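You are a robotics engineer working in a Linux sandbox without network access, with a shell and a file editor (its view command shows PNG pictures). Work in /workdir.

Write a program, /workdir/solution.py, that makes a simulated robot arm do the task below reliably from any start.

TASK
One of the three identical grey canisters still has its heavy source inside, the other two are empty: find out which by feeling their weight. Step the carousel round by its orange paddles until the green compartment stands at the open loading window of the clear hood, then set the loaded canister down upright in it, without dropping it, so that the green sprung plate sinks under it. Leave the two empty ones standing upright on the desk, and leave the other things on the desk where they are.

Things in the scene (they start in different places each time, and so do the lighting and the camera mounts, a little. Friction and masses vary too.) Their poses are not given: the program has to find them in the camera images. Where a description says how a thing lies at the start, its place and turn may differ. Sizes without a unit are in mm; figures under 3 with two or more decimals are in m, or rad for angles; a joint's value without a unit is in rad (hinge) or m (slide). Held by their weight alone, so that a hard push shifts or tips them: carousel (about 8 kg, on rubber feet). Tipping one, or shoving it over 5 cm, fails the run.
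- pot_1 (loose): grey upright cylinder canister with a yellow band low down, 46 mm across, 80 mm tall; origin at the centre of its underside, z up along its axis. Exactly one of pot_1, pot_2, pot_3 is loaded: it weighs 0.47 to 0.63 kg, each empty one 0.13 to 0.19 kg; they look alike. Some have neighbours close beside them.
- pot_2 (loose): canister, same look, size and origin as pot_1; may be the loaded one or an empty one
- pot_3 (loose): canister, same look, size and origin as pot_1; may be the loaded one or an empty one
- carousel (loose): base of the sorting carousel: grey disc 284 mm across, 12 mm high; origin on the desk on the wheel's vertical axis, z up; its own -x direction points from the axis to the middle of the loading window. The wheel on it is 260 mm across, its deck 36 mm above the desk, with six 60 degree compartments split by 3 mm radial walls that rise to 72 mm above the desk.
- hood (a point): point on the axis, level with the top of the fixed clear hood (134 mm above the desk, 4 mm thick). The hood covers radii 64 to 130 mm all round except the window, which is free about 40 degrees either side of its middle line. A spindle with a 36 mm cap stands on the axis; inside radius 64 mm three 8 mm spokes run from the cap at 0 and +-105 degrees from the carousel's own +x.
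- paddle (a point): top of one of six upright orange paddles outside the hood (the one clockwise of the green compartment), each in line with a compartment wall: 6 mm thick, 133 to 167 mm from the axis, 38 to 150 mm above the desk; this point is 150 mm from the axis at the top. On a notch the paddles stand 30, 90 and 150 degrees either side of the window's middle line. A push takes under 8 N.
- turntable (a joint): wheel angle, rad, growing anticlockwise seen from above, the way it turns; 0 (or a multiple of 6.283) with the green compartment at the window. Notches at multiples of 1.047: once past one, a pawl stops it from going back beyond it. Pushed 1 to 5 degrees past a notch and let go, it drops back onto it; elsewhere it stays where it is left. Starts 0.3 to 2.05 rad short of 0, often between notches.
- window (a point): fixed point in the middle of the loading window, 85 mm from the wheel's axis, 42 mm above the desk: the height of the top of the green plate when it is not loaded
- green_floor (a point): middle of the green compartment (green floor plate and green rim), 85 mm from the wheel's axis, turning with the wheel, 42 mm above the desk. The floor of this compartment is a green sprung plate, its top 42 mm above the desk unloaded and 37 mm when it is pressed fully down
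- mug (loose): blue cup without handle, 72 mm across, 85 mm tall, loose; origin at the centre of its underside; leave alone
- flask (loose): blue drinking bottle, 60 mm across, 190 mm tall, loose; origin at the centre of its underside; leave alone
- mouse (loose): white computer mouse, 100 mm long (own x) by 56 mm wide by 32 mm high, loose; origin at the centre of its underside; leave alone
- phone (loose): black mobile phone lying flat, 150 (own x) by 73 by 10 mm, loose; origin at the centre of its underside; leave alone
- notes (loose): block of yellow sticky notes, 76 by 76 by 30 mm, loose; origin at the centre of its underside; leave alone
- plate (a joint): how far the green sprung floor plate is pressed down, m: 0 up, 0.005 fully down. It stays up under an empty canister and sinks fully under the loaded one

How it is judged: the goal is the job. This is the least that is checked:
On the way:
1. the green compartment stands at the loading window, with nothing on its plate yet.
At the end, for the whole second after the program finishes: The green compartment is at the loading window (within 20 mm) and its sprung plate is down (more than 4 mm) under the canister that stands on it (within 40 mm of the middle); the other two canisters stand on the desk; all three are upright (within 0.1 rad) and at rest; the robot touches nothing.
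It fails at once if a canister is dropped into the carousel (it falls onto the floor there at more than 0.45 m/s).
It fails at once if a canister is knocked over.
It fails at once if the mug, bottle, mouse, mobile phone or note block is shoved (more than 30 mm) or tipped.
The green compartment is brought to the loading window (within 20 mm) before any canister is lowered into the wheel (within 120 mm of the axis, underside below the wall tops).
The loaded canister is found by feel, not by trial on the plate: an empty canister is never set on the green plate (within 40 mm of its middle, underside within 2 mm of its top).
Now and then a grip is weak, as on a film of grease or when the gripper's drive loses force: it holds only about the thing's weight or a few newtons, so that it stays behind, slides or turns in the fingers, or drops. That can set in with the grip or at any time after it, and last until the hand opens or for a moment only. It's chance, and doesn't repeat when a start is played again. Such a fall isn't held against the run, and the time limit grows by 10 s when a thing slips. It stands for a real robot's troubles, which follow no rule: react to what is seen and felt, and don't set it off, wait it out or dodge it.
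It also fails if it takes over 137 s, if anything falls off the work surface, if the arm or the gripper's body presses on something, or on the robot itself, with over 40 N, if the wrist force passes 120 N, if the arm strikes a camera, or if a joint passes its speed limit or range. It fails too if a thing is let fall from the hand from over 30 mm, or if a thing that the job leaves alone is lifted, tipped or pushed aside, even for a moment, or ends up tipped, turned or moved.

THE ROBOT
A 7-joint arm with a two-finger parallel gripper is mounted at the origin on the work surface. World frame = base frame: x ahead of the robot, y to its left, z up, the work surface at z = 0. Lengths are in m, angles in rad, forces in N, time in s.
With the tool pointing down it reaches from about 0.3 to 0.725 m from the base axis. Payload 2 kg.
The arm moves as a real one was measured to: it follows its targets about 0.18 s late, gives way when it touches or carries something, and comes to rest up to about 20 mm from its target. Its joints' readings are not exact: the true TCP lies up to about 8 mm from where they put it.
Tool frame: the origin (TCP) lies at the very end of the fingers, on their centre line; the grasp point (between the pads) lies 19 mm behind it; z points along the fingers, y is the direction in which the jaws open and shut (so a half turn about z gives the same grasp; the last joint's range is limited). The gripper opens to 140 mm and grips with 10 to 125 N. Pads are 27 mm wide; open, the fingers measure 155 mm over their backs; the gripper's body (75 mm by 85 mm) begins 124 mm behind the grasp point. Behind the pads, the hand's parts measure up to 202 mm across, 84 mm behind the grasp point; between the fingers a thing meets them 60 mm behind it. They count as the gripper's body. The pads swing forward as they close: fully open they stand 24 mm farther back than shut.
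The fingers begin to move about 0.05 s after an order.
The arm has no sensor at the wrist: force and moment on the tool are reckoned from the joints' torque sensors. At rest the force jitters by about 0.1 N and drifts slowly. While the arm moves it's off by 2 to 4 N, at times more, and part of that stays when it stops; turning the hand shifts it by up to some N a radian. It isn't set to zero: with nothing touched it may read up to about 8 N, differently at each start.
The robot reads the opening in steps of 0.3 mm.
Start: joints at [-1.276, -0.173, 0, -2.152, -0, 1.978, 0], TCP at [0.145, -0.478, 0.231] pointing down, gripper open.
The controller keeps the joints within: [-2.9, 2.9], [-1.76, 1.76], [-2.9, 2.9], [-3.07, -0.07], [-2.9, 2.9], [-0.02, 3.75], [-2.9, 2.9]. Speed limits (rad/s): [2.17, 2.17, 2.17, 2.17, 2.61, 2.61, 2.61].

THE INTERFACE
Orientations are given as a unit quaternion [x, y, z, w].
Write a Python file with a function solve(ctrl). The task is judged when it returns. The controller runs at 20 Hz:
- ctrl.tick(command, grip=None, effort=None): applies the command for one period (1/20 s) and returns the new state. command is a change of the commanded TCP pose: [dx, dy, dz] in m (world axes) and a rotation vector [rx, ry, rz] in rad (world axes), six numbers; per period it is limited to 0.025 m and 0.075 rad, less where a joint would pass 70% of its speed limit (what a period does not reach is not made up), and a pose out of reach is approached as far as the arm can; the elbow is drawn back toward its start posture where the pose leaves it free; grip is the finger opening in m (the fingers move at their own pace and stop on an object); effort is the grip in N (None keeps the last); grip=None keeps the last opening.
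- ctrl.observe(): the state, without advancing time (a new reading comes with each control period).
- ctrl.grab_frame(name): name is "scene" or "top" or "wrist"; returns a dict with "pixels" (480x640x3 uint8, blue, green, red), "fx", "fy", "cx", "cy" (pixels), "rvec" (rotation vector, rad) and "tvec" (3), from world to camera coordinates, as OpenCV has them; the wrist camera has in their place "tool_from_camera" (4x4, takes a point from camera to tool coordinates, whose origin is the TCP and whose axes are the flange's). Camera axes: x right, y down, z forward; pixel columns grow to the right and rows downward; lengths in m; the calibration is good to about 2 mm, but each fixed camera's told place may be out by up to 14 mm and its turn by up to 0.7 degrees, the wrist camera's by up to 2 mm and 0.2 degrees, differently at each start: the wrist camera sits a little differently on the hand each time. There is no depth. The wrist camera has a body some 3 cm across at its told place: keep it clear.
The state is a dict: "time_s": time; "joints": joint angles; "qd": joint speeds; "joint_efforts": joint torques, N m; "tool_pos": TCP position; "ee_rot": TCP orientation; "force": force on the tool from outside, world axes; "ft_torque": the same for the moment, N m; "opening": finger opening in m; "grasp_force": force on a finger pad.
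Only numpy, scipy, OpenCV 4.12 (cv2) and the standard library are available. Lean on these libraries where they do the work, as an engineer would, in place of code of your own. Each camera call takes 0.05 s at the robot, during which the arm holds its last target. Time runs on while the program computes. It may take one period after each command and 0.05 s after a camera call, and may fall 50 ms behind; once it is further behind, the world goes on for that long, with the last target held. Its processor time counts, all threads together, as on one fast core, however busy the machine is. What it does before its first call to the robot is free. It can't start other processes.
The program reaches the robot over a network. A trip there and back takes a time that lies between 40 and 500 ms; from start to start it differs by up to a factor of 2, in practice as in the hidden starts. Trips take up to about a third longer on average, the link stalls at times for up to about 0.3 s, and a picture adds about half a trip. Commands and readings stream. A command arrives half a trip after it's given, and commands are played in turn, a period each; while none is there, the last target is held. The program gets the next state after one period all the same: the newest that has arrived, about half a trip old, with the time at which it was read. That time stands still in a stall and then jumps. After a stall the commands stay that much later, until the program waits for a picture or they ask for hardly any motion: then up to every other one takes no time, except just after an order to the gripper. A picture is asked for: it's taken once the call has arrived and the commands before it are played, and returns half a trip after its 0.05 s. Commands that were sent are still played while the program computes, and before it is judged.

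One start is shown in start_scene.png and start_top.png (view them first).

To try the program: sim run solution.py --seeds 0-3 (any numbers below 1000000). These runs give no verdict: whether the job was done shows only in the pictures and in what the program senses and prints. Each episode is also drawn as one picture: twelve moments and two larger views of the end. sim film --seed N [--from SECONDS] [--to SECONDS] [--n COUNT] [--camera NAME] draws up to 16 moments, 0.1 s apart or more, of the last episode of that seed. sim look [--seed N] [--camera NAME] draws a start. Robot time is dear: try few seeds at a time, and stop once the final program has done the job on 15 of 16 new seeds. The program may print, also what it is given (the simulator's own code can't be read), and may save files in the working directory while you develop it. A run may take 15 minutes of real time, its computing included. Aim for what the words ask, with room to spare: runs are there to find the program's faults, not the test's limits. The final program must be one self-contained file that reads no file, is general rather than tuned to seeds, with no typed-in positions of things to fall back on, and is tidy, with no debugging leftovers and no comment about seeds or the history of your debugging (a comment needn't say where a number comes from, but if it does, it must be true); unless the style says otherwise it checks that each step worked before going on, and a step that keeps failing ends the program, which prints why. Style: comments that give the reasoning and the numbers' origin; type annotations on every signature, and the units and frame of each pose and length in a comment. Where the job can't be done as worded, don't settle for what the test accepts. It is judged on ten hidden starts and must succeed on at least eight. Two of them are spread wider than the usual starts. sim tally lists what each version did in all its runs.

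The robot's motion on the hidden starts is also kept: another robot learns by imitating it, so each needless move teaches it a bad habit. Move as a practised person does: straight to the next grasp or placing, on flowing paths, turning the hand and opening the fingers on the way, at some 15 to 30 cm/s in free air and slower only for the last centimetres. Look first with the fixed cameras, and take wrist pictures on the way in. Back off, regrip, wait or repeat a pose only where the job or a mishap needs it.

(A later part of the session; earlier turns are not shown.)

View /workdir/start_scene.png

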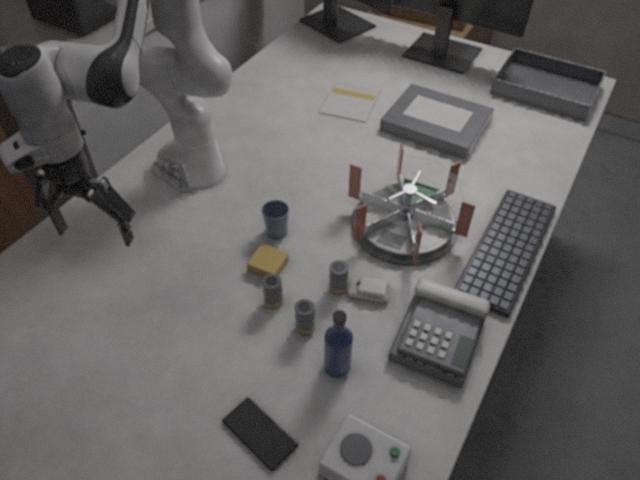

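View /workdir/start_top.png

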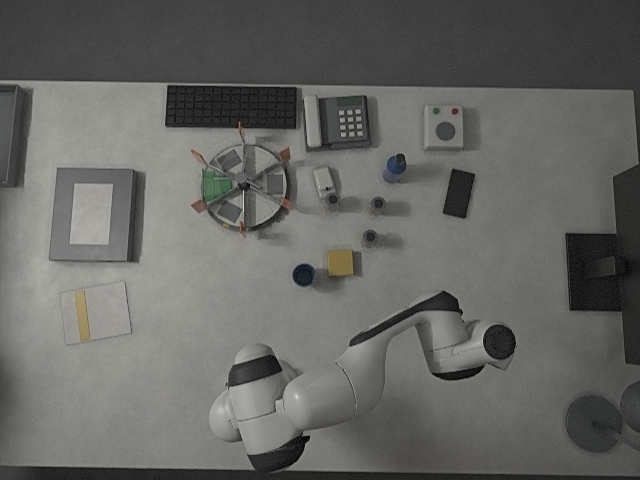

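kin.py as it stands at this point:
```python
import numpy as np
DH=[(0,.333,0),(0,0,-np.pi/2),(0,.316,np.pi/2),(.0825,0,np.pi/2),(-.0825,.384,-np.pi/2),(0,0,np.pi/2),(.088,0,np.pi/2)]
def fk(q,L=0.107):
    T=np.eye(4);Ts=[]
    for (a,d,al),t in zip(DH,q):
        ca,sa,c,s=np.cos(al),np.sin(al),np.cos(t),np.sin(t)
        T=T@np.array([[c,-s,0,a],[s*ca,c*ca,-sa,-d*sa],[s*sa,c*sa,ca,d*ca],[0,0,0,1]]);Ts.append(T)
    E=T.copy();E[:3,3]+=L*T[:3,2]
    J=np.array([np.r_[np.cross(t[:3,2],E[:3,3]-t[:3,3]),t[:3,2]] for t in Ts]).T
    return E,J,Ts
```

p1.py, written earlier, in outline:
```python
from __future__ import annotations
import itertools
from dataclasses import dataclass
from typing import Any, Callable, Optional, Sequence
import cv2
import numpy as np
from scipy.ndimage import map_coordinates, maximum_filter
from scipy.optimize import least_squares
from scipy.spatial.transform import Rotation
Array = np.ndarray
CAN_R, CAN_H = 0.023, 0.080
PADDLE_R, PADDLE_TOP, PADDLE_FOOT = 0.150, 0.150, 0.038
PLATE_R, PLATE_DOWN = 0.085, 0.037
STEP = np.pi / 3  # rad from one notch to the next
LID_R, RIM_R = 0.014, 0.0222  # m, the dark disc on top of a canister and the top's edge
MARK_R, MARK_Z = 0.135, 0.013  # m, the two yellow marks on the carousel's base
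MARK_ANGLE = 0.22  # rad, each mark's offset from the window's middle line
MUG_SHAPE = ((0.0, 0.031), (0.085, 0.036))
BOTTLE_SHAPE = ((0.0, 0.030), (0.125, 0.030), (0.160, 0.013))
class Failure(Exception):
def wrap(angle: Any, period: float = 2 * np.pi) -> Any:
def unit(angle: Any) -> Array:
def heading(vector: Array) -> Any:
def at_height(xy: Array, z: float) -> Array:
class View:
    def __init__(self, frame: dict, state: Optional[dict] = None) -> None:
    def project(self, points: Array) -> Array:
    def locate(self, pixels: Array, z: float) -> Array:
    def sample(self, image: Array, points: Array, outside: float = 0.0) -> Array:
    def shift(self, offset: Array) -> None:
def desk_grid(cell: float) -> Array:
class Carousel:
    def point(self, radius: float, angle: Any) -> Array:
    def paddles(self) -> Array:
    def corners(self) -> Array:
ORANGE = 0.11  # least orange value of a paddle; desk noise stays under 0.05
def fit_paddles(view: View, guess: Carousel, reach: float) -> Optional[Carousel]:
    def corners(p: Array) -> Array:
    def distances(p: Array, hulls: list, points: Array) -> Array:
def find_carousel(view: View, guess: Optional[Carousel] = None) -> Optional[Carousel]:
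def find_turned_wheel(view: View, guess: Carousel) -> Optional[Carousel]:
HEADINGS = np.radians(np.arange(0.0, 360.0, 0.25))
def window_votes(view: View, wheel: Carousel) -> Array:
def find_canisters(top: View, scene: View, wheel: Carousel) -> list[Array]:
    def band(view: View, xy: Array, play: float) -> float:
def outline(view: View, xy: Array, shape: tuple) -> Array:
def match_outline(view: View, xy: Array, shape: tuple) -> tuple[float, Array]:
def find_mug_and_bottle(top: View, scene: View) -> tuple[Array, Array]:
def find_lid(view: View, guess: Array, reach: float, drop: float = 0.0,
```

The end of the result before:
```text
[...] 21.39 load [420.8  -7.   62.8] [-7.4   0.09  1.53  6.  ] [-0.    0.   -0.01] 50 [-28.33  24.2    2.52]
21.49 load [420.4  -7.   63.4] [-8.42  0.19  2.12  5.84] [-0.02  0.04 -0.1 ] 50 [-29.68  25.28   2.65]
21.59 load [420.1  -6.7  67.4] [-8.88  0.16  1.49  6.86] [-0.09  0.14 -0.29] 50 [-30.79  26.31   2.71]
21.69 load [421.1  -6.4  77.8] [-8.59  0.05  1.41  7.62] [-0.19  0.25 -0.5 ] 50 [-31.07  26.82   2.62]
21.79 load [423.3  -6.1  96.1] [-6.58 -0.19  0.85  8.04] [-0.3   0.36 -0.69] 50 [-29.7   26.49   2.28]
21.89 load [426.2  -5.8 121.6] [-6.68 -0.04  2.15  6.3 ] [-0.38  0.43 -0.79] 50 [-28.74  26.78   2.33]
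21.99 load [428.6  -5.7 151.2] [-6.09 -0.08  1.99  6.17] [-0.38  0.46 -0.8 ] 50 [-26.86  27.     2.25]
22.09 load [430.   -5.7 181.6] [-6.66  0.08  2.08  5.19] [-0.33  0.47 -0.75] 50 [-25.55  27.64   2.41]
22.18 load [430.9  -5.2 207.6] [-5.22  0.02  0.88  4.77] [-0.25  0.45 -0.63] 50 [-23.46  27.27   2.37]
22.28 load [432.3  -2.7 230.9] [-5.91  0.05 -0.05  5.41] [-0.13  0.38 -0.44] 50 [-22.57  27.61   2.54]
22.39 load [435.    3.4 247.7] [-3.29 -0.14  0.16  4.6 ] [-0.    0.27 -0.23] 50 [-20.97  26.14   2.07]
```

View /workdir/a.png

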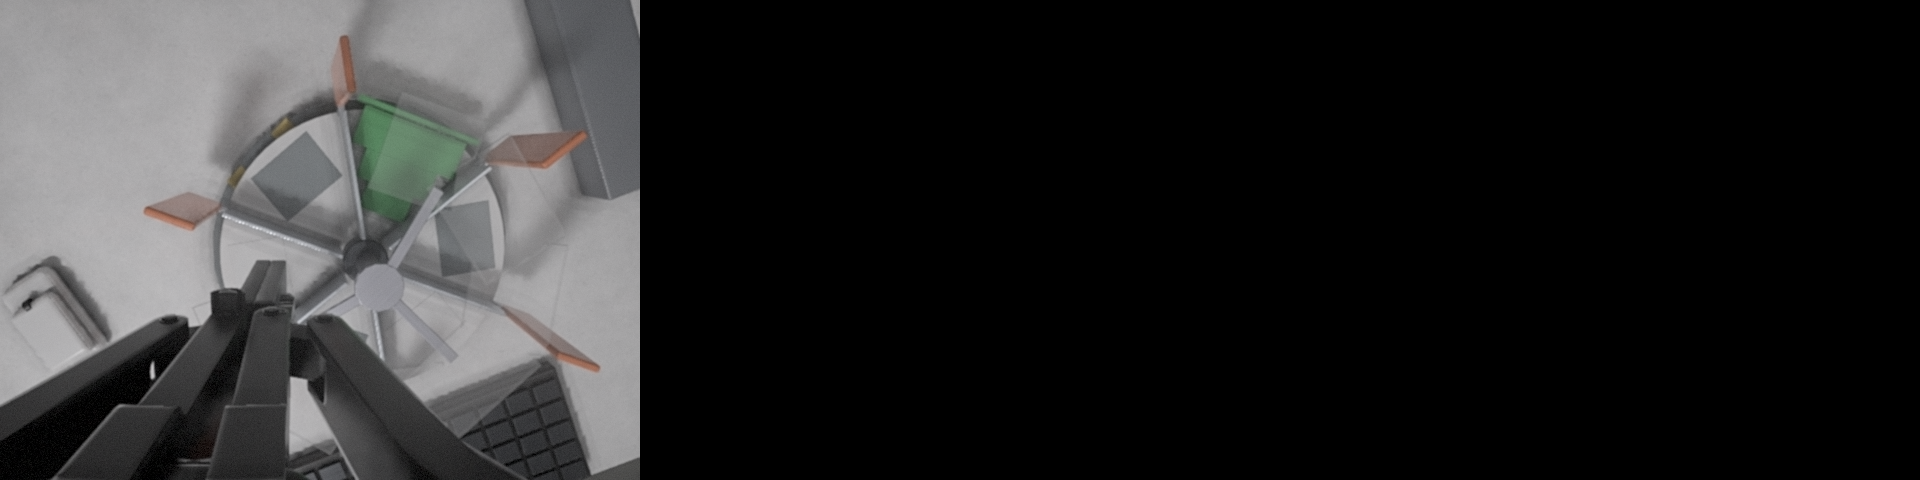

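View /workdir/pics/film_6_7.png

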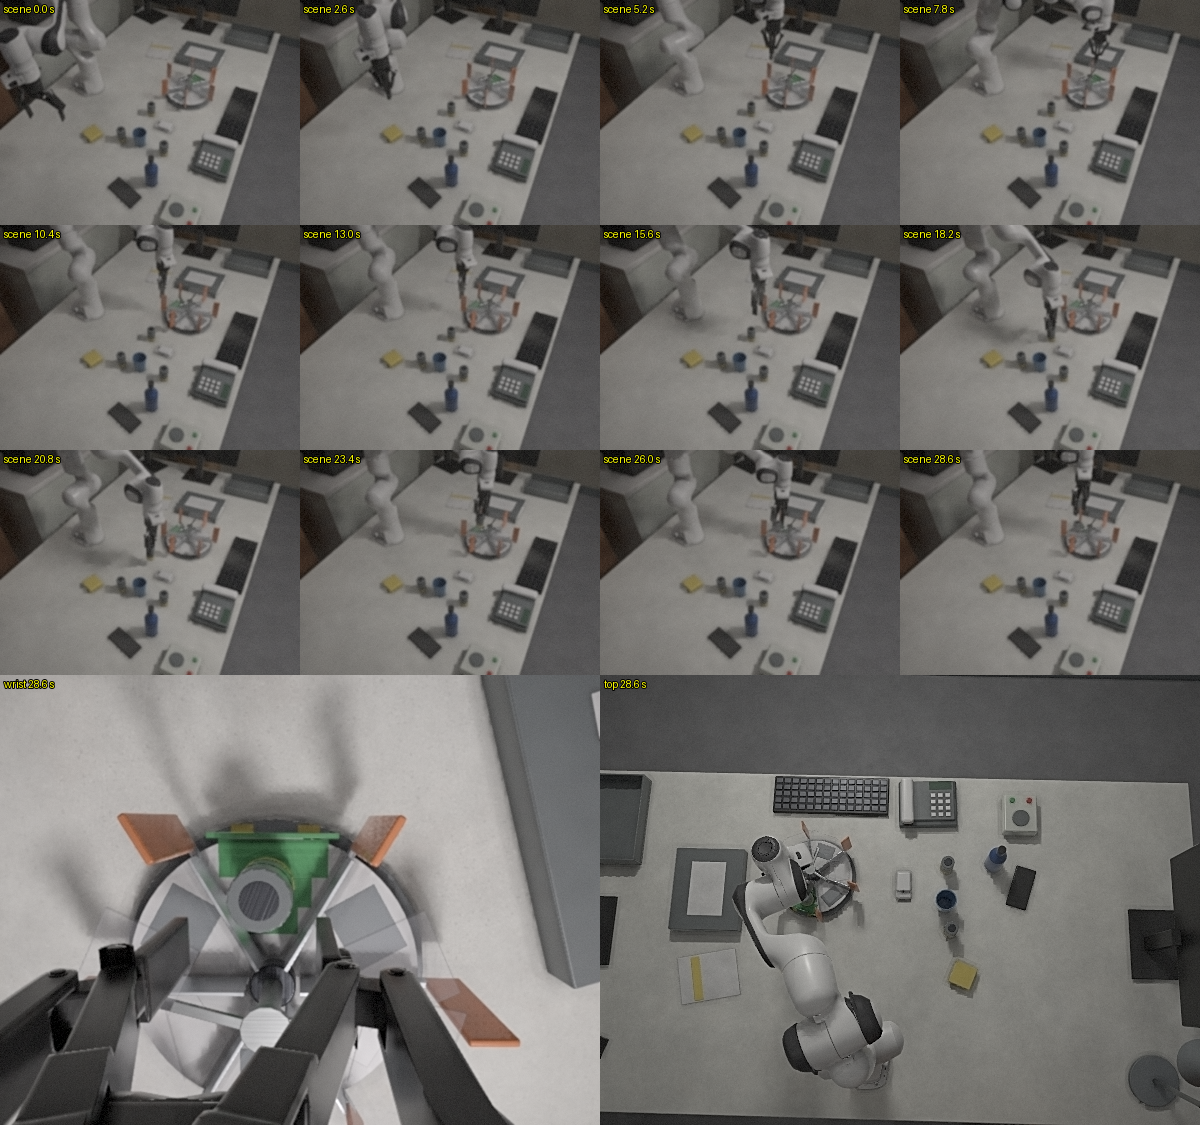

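```bash
cd /workdir; cat > t7.py <<'E'
import pickle,glob,sys,numpy as np
from kin import *
from scipy.ndimage import gaussian_filter1d as gf
np.set_printoptions(precision=2,suppress=True,linewidth=220)
runs=[[dict(s,who=[]) for c,s in pickle.load(open('d/f001.pkl','rb'))[0]]]+[pickle.load(open(f,'rb'))[0] for f in sorted(glob.glob('d/r*'))]
def prep(log,eps):
    s=np.zeros(7);q=log[0]['joints'];X=[];Y=[];ok=[]
    for l in log:
        s=np.clip(s+(l['joints']-q)/eps,-1,1);q=l['joints'];J=fk(q,.3509)[1];P=np.linalg.pinv(J.T)
        X.append(np.c_[P*s,P*l['qd']]);Y.append(np.r_[l['force'],l['ft_torque']])
        ok.append(l['grasp_force']<.1 and not (l['opening']<.01 and l['tool_pos'][2]<.15))
    return np.array(X),np.array(Y),np.array(ok)
for eps in (.001,.003,.01,.03):
  AX=[];AY=[]
  for log in runs:
    X,Y,ok=prep(log,eps);w=ok.astype(float)
    hp=lambda A:(A-gf(A*w.reshape((-1,)+(1,)*(A.ndim-1)),30,axis=0)/(gf(w,30)+1e-9).reshape((-1,)+(1,)*(A.ndim-1)))[ok]
    X,Y=hp(X),hp(Y);AX.append(X);AY.append(Y)
  W=np.array([1,1,1,8,8,8.])
  def fit(X,Y):
    A=np.linalg.lstsq((X*W[:,None]).reshape(-1,14),(Y*W).ravel(),rcond=None)[0];return A,Y.std(0),(Y-X@A).std(0)
  print(eps,*fit(np.vstack(AX),np.vstack(AY)))
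  if eps==.003:
    for X,Y in zip(AX,AY):print('    ',len(X),*fit(X,Y))
E
python3 t7.py; cat > t8.py <<'E'
import pickle,glob
from p1 import *
o=[]
for k in (3,4,5):
  log,fr=pickle.load(open(glob.glob(f'd/r{k:03d}*')[0],'rb'))
  for f in fr[2:4]:
    v=View(f[1],f[2]);o.append(np.dstack([(v.orange>.11)*200,(v.orange>.05)*120,np.clip(v.orange*900,0,255)]).astype('uint8'))
o.append(o[0]*0)
cv2.imwrite('b.png',np.vstack([np.hstack(o[:3]),np.hstack(o[3:6])]))
E
python3 t8.py
```

View /workdir/b.png

```text
0.001 [ 0.09 -0.03 -0.04  0.03  0.03  0.    0.01 -0.43  0.03  0.07  0.04 -0.2  -0.07 -0.04] [0.98 1.08 0.92 0.09 0.09 0.07] [0.99 1.07 0.92 0.09 0.08 0.07]
0.003 [ 0.09 -0.03 -0.05  0.03  0.03  0.    0.01 -0.44  0.02  0.1   0.04 -0.19 -0.07 -0.04] [0.98 1.08 0.92 0.09 0.09 0.07] [0.99 1.07 0.92 0.09 0.08 0.07]
     482 [ 0.   -0.04 -0.04  0.02  0.02  0.02 -0.   -1.15 -0.19 -0.21  0.33 -0.87 -0.35  0.  ] [0.96 0.99 0.86 0.05 0.08 0.07] [0.98 0.99 0.85 0.04 0.06 0.07]
     279 [ 0.02 -0.03 -0.07  0.02  0.05 -0.01  0.01 -0.45  0.09  0.35  0.01 -0.22 -0.02 -0.07] [1.18 1.27 0.92 0.08 0.05 0.08] [1.18 1.26 0.91 0.08 0.05 0.08]
     75 [ 0.03 -0.01  0.36  0.04  0.03  0.01 -0.08 -0.07 -0.12 -1.69  0.14 -0.45 -0.26  0.26] [0.8  1.01 0.92 0.09 0.07 0.08] [0.8  1.02 0.9  0.09 0.07 0.08]
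     206 [ 0.15  0.01 -0.08  0.04  0.06  0.    0.01 -0.37  0.05  0.42  0.02 -0.32  0.03  0.12] [0.82 1.12 0.91 0.14 0.1  0.06] [0.84 1.15 0.92 0.12 0.1  0.06]
     195 [ 0.21 -0.01 -0.    0.03 -0.   -0.01  0.02 -0.92 -0.07 -0.74 -0.01 -0.32 -0.09 -0.06] [0.93 0.96 1.09 0.12 0.12 0.06] [0.92 0.92 1.08 0.11 0.12 0.06]
0.01 [ 0.08 -0.01 -0.05  0.03  0.02 -0.    0.01 -0.46 -0.02  0.15  0.05 -0.16 -0.07 -0.03] [0.98 1.08 0.92 0.09 0.09 0.07] [0.99 1.07 0.92 0.09 0.08 0.07]
0.03 [ 0.09 -0.   -0.06  0.02  0.01  0.    0.   -0.52 -0.06  0.13  0.08 -0.1  -0.07 -0.03] [0.98 1.08 0.92 0.09 0.09 0.07] [0.99 1.07 0.92 0.09 0.09 0.07]
```

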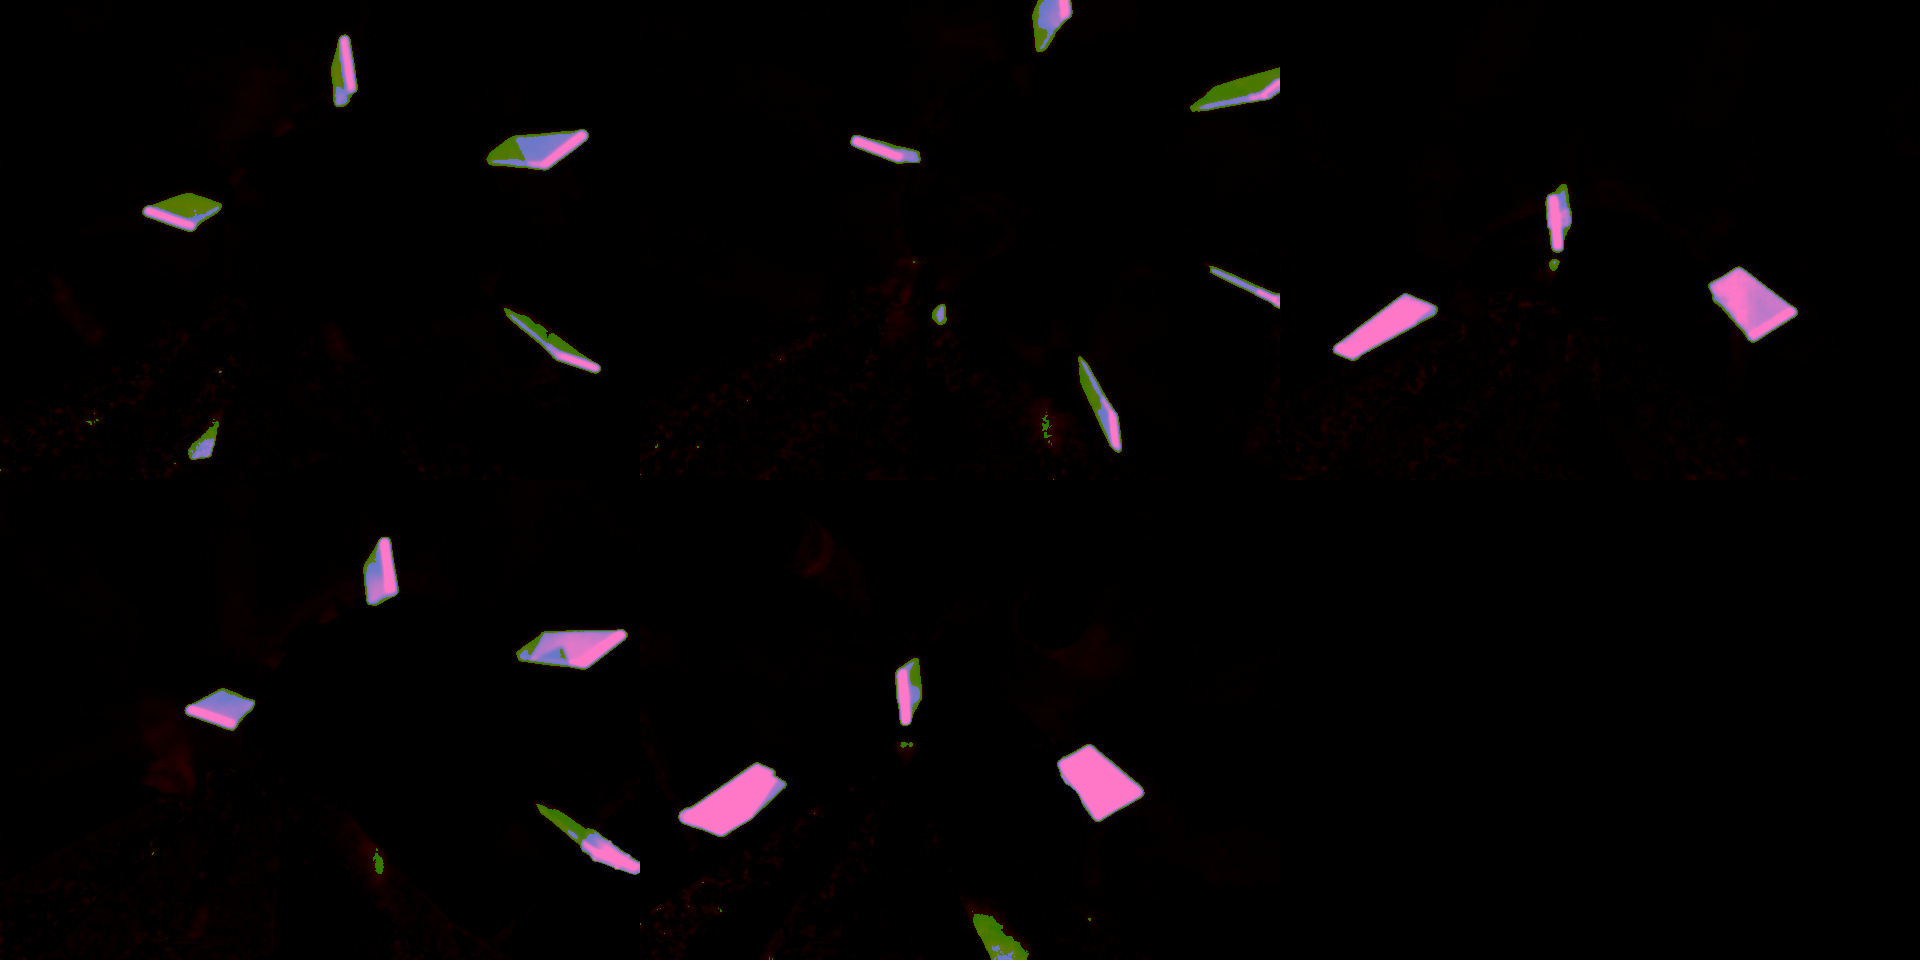

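```bash
cd /workdir; cat > t7.py <<'E'
import pickle,glob,sys,numpy as np
from kin import *
from scipy.ndimage import gaussian_filter1d as gf
np.set_printoptions(precision=2,suppress=True,linewidth=220)
runs=[[dict(s,who=[]) for c,s in pickle.load(open('d/f001.pkl','rb'))[0]]]+[pickle.load(open(f,'rb'))[0] for f in sorted(glob.glob('d/r*'))]
def prep(log,eps,lam,L):
    s=np.zeros(7);q=log[0]['joints'];X=[];Y=[];ok=[];D=np.diag([1,1,1,lam,lam,lam])
    for l in log:
        s=np.clip(s+(l['joints']-q)/eps,-1,1);q=l['joints'];J=fk(q,L)[1]
        if lam==0:P=np.linalg.pinv(J[:3].T)
        elif lam<0:P=np.linalg.solve(J@J.T+np.diag([0,0,0,1,1,1])*-lam,J)[:3]
        else:P=np.linalg.solve(J@J.T+lam*np.eye(6),J)[:3]
        X.append(np.c_[P*s,P*l['qd']]);Y.append(l['force'])
        ok.append(l['grasp_force']<.1 and not (l['opening']<.01 and l['tool_pos'][2]<.15))
    return np.array(X),np.array(Y),np.array(ok)
for eps,lam,L in [(.003,0,.351),(.003,0,.107),(.003,-.3,.351),(.003,-3,.351),(.003,-10,.351),(.003,.01,.351),(.003,.05,.351),(.003,.003,.107),(.0005,0,.351),(.015,0,.351)]:
  AX=[];AY=[]
  for log in runs:
    X,Y,ok=prep(log,eps,lam,L);w=ok.astype(float)
    hp=lambda A:(A-gf(A*w.reshape((-1,)+(1,)*(A.ndim-1)),30,axis=0)/(gf(w,30)+1e-9).reshape((-1,)+(1,)*(A.ndim-1)))[ok]
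    X,Y=hp(X),hp(Y);AX.append(X);AY.append(Y)
  def fit(X,Y):
    A=np.linalg.lstsq(X.reshape(-1,14),Y.ravel(),rcond=None)[0];return A,Y.std(0),(Y-X@A).std(0)
  print(eps,lam,L,*fit(np.vstack(AX),np.vstack(AY)))
  if (eps,lam,L)==(.003,0,.351):
    for X,Y in zip(AX,AY):print('    ',len(X),*fit(X,Y))
E
python3 t7.py
```

```text
0.003 0 0.351 [ 0.4  -0.15  0.09 -0.37  0.06 -0.    0.   -1.97  0.15 -3.46  0.05  0.74 -0.27  0.  ] [0.98 1.08 0.92] [0.98 1.02 0.88]
     482 [  0.01  -0.21   0.26  -0.44  -0.91   0.06   0.    -2.9    0.04   2.15   0.37 -10.86  -1.3    0.  ] [0.96 0.99 0.86] [0.94 0.93 0.75]
     279 [ 0.79 -0.14 -0.25 -0.21  0.02 -0.13  0.   -1.01  0.22 -4.24  0.04  0.13  0.59 -0.  ] [1.18 1.27 0.92] [1.14 1.16 0.93]
     75 [-1.51 -0.02  0.21 -0.19  0.47 -0.07 -0.    3.76 -0.02 -4.37  1.21 -2.16 -0.26 -0.  ] [0.8  1.01 0.92] [0.69 1.   0.9 ]
     206 [-0.07 -0.09  0.57 -0.44  0.92 -0.06  0.   -3.42 -0.06 -3.97 -0.75 -1.21 -0.48 -0.  ] [0.82 1.12 0.91] [0.83 0.96 0.86]
     195 [ 0.31 -0.01  0.09 -0.26  0.28  0.06 -0.   -0.48 -0.2  -6.09 -0.99 -1.49 -0.86 -0.  ] [0.93 0.96 1.09] [0.88 0.89 1.  ]
0.003 0 0.107 [ 0.42 -0.08  0.09 -0.14  0.32 -0.03 -0.   -1.48  0.1  -2.83  0.16  0.95  0.34 -0.  ] [0.98 1.08 0.92] [0.97 1.02 0.91]
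0.003 -0.3 0.351 [ 0.52 -0.1   0.15 -0.17  0.    0.03 -0.13 -2.6   0.23 -2.65 -0.01  0.46 -0.75  0.56] [0.98 1.08 0.92] [0.98 1.01 0.89]
0.003 -3 0.351 [ 0.49 -0.15  0.16 -0.31 -0.02  0.   -0.42 -2.5   0.17 -3.92  0.01  0.91 -0.3   2.35] [0.98 1.08 0.92] [0.98 1.01 0.89]
0.003 -10 0.351 [ 0.48 -0.15  0.16 -0.35 -0.    0.   -1.06 -2.34  0.17 -4.23  0.02  0.96 -0.26  6.36] [0.98 1.08 0.92] [0.98 1.01 0.89]
0.003 0.01 0.351 [ 0.57 -0.07  0.14 -0.13  0.07  0.05 -0.08 -2.44  0.15 -2.45  0.12 -0.12 -0.97  0.33] [0.98 1.08 0.92] [0.97 1.01 0.89]
0.003 0.05 0.351 [ 0.69 -0.14  0.2  -0.22  0.07  0.07 -0.12 -3.19  0.2  -3.47  0.18  0.5  -1.32  0.53] [0.98 1.08 0.92] [0.98 1.   0.88]
0.003 0.003 0.107 [ 0.55 -0.05  0.13 -0.11  0.07  0.04 -0.07 -2.26  0.14 -2.27  0.12 -0.25 -0.91  0.29] [0.98 1.08 0.92] [0.97 1.01 0.89]
0.0005 0 0.351 [ 0.21 -0.16 -0.05 -0.41  0.12 -0.02  0.   -1.51  0.18 -2.88  0.14  0.21 -0.24  0.  ] [0.98 1.08 0.92] [0.97 1.02 0.88]
0.015 0 0.351 [ 0.68 -0.03  0.47 -0.22 -0.13  0.01  0.   -2.96 -0.13 -4.4  -0.37  2.13 -0.33  0.  ] [0.98 1.08 0.92] [1.   0.99 0.91]
```

```bash
cd /workdir; cat > ex.py <<'E'


def solve(ctrl):
    arm=Arm(ctrl);arm.picture("top");arm.picture("scene");u=unit(-1.3)
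    for r in (0.47,0.37,0.42,0.54,0.62,0.68):
        P=lambda z:np.r_[u*r,z,-1.3]
        arm.follow(rounded([arm.goal,np.r_[arm.goal[:2],.15,-1.3],P(.15),P(.12)]),0.074);arm.hold(8,adapt=True)
        arm.follow(np.array([arm.goal,P(.046)]),speed=.15,slow_end=.01);arm.hold(12)
        arm.follow(np.array([arm.goal,P(.07)]),speed=.05,adapt=False);arm.hold(14)
        arm.follow(np.array([arm.goal,P(.062)]),speed=.05,adapt=False);arm.hold(14)
    arm.hold(10)
E
cat p1.py p2.py ex.py wrap.py > exp.py; sim run exp.py --seeds 40,41
cat > plot.py <<'E'
import pickle,glob,sys,numpy as np,cv2
ims=[]
for k in sys.argv[1:]:
    log,fr=pickle.load(open(glob.glob(f'd/r{int(k):03d}*')[0],'rb'))
    im=np.full((520,1900,3),255,'uint8');t=np.array([s['time_s'] for s in log]);x=t/t[-1]*1890
    def f(s):
        p=s['tool_pos'];r=p[:2]/np.linalg.norm(p[:2]);tt=np.array([-r[1],r[0]]);F=s['force'];M=s['ft_torque']
        return [F[2],-10*M[:2]@tt,F[:2]@r,p[2],np.linalg.norm(p[:2]),s['qd'][1],s['qd'][3],s['qd'][5]]
    V=np.array([f(s) for s in log]);V[:,:3]-=np.median(V[:,:3],axis=0)
    for g in range(-4,5):cv2.line(im,(0,150+g*30),(1900,150+g*30),(220,220,220))
    for j,(y0,k,c) in enumerate([(150,30,(0,0,255)),(150,30,(255,0,0)),(300,15,(0,150,0)),(430,500,(0,0,0)),(600,300,(150,150,150)),(470,100,(0,0,255)),(470,100,(0,150,0)),(470,100,(255,0,0))]):
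        cv2.polylines(im,[np.c_[x,y0-k*V[:,j]].astype('int32')],False,c,1,cv2.LINE_AA)
    ims.append(im)
cv2.imwrite('a.png',np.vstack(ims))
E
python3 plot.py 6 7
```

View /workdir/a.png

```text
seed 40: ran (37.55 s)
  peaks (forces smoothed over 0.04 s; joint_speed as a share of its limit): {'wrist_N': 2.13, 'joint_speed': 0.33}
  printed:
    d/r007_13324_110659.pkl
seed 41: ran (37.43 s)
  peaks (forces smoothed over 0.04 s; joint_speed as a share of its limit): {'wrist_N': 2.14, 'joint_speed': 0.33}
  printed:
    d/r006_13325_113097.pkl
seed 40 drawn, picture: /workdir/pics/film_8_40.png
seed 41 drawn, picture: /workdir/pics/film_8_41.png
2 run
```

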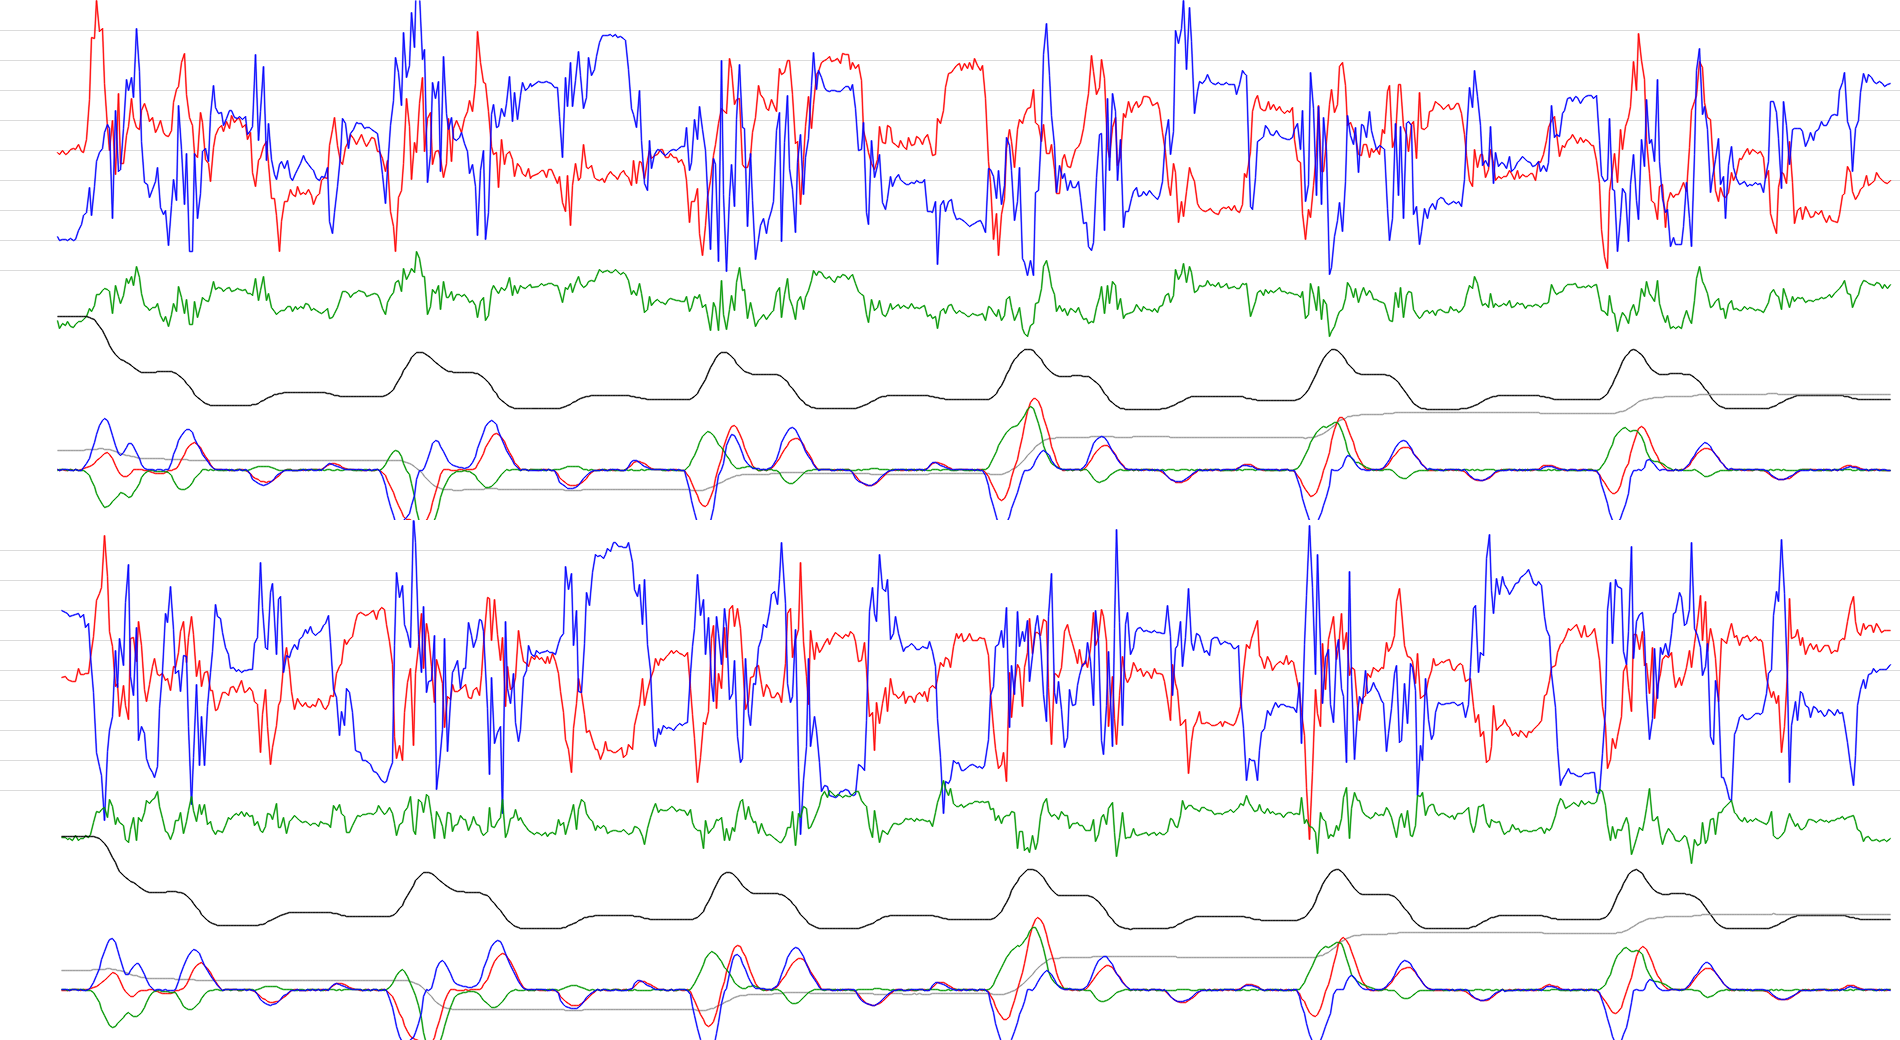

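```bash
cd /workdir; cat > t9.py <<'E'
import pickle,glob,sys,numpy as np
from kin import *
from scipy.ndimage import gaussian_filter1d as gf
np.set_printoptions(precision=3,suppress=True,linewidth=220)
for k in (6,7):
    log,fr=pickle.load(open(glob.glob(f'd/r{k:03d}*')[0],'rb'))
    W=np.array([np.r_[s['force'],s['ft_torque']] for s in log]);z=np.array([s['goal'][2] for s in log]);D=log[-1]['delay'];print('run',k,D)
    ends=[i for i in range(1,len(z)-1) if abs(z[i]-.046)<1e-6 and z[i+1]>z[i]+1e-7]
    for e in ends:
        a=e+D;seg=slice(a-35,min(a+55,len(log)));X=np.c_[W[seg][:,[0,1,3,4,5]],np.ones(len(W[seg]))];A=np.linalg.lstsq(X,W[seg,2],rcond=None)[0]
        e2=[i for i in range(e,len(z)-1) if abs(z[i]-.07)<1e-6 and z[i+1]<z[i]-1e-7][0];e3=min(e2+22+D,len(log)-1)
        off=lambda i,g:(log[i]['tool_pos']-log[g]['goal'][:3])*1e3
        u=np.array([np.cos(-1.3),np.sin(-1.3),0]);d1=off(e2+D,e2)-off(a,e);d2=off(e3-2,e2+15)-off(a,e)
        print('r %.2f'%np.linalg.norm(log[e]['goal'][:2]),'fz fit',A[:5].round(1),'%.2f -> %.2f'%(W[seg,2].std(),(W[seg,2]-X@A).std()),'| up dz %.1f dr %.1f  down dz %.1f dr %.1f'%(d1[2],d1@u,d2[2],d2@u),'| Fz desc %.1f rest %.1f lift %.1f rest %.1f'%(W[a-30:a-12,2].mean(),W[a-4:a,2].mean(),W[a+3:a+18,2].mean(),W[e2+D-4:e2+D,2].mean()))
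    H=W-gf(W,15,axis=0);print(np.linalg.svd(H*[1,1,1,8,8,8],full_matrices=False)[1]/len(H)**.5);print(np.corrcoef(H.T))
    # which point explains the efforts
    E=np.array([s['joint_efforts'] for s in log]);dE=np.diff(E,axis=0);dW=np.diff(W,axis=0);q=np.array([np.abs(s['qd']).max() for s in log])[1:]
    for L in (0,.107,.2,.351):
        Js=np.array([fk(s['joints'],L)[1] for s in log[1:]]);r=dE+np.einsum('nij,ni->nj',Js,dW);print(L,np.median(np.abs(dE),0),np.median(np.abs(r),0))
E
python3 t9.py
```

```text
run 6 7
r 0.47 fz fit [ -2.3  -2.1   8.5 -16.   15.1] 1.19 -> 0.51 | up dz 1.9 dr 0.2  down dz 2.0 dr 0.8 | Fz desc 4.2 rest 3.9 lift 2.5 rest 1.7
r 0.37 fz fit [-1.4 -1.5 11.1 -8.3 -1.1] 1.02 -> 0.48 | up dz 1.8 dr -1.3  down dz 1.8 dr 0.1 | Fz desc 4.2 rest 2.2 lift 2.0 rest 2.2
r 0.42 fz fit [ -2.   -2.2   9.2 -14.   14.6] 1.28 -> 0.53 | up dz 1.5 dr -3.0  down dz 1.4 dr -1.8 | Fz desc 4.6 rest 6.1 lift 4.4 rest 3.3
r 0.54 fz fit [ -2.4  -1.2  16.4  -4.5 -45.8] 1.53 -> 0.47 | up dz 1.9 dr -2.0  down dz 1.8 dr -2.1 | Fz desc 4.1 rest 4.7 lift 2.5 rest 1.0
r 0.62 fz fit [ -2.2  -1.    6.5 -11.9  -1.2] 0.88 -> 0.46 | up dz 2.3 dr -1.5  down dz 2.1 dr -2.1 | Fz desc 3.8 rest 4.5 lift 3.0 rest 2.2
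r 0.68 fz fit [ -2.2  -2.3  11.  -12.6   4.2] 1.16 -> 0.55 | up dz 2.4 dr -1.3  down dz 2.2 dr -2.1 | Fz desc 3.2 rest 2.9 lift 2.0 rest 1.0
[1.501 1.308 1.029 0.154 0.112 0.051]
[[ 1.     0.09   0.123  0.125 -0.953 -0.652]
 [ 0.09   1.    -0.031  0.946 -0.053  0.637]
 [ 0.123 -0.031  1.     0.215 -0.34  -0.104]
 [ 0.125  0.946  0.215  1.    -0.156  0.608]
 [-0.953 -0.053 -0.34  -0.156  1.     0.666]
 [-0.652  0.637 -0.104  0.608  0.666  1.   ]]
0 [0.098 0.28  0.095 0.224 0.04  0.094 0.015] [0.059 0.213 0.061 0.112 0.021 0.04  0.007]
0.107 [0.098 0.28  0.095 0.224 0.04  0.094 0.015] [0.059 0.207 0.057 0.118 0.009 0.023 0.007]
0.2 [0.098 0.28  0.095 0.224 0.04  0.094 0.015] [0.06  0.217 0.059 0.128 0.024 0.054 0.007]
0.351 [0.098 0.28  0.095 0.224 0.04  0.094 0.015] [0.06  0.23  0.067 0.167 0.051 0.11  0.007]
run 7 8
r 0.47 fz fit [-1.7  0.1  1.6 10.9 -0.6] 1.19 -> 0.41 | up dz 1.8 dr -0.0  down dz 1.9 dr 0.7 | Fz desc 1.9 rest 0.9 lift 0.2 rest 0.4
r 0.37 fz fit [-0.7  0.7 -5.3 20.1 21.5] 1.37 -> 0.40 | up dz 1.9 dr -1.0  down dz 1.8 dr 0.5 | Fz desc 1.8 rest 1.9 lift 0.2 rest -1.2
r 0.42 fz fit [-0.7  0.7  6.1  2.5 -2.8] 1.04 -> 0.39 | up dz 1.4 dr -2.9  down dz 1.4 dr -1.8 | Fz desc 1.7 rest 2.7 lift 1.1 rest 0.5
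r 0.54 fz fit [-0.5  1.   5.3  5.8  4.2] 1.16 -> 0.38 | up dz 1.9 dr -2.1  down dz 1.7 dr -2.2 | Fz desc 1.9 rest 1.4 lift 0.3 rest -0.3
r 0.62 fz fit [-0.2  1.3  8.8  1.1 -1.1] 1.32 -> 0.37 | up dz 2.2 dr -1.5  down dz 2.0 dr -2.0 | Fz desc 2.2 rest 1.8 lift 0.1 rest -0.6
r 0.68 fz fit [-0.6  1.   4.4  6.6  3. ] 0.88 -> 0.39 | up dz 2.3 dr -1.3  down dz 2.1 dr -2.1 | Fz desc 2.1 rest 2.6 lift 1.4 rest 2.2
[1.794 1.316 0.826 0.34  0.127 0.041]
[[ 1.    -0.016  0.03   0.026  0.838 -0.805]
 [-0.016  1.    -0.258 -0.772 -0.168 -0.548]
 [ 0.03  -0.258  1.     0.668  0.473  0.121]
 [ 0.026 -0.772  0.668  1.     0.44   0.451]
 [ 0.838 -0.168  0.473  0.44   1.    -0.598]
 [-0.805 -0.548  0.121  0.451 -0.598  1.   ]]
0 [0.075 0.251 0.074 0.186 0.015 0.031 0.028] [0.056 0.221 0.055 0.118 0.021 0.043 0.008]
0.107 [0.075 0.251 0.074 0.186 0.015 0.031 0.028] [0.056 0.225 0.055 0.112 0.009 0.024 0.008]
0.2 [0.075 0.251 0.074 0.186 0.015 0.031 0.028] [0.056 0.225 0.055 0.125 0.022 0.051 0.008]
0.351 [0.075 0.251 0.074 0.186 0.015 0.031 0.028] [0.056 0.231 0.062 0.155 0.047 0.097 0.008]
```

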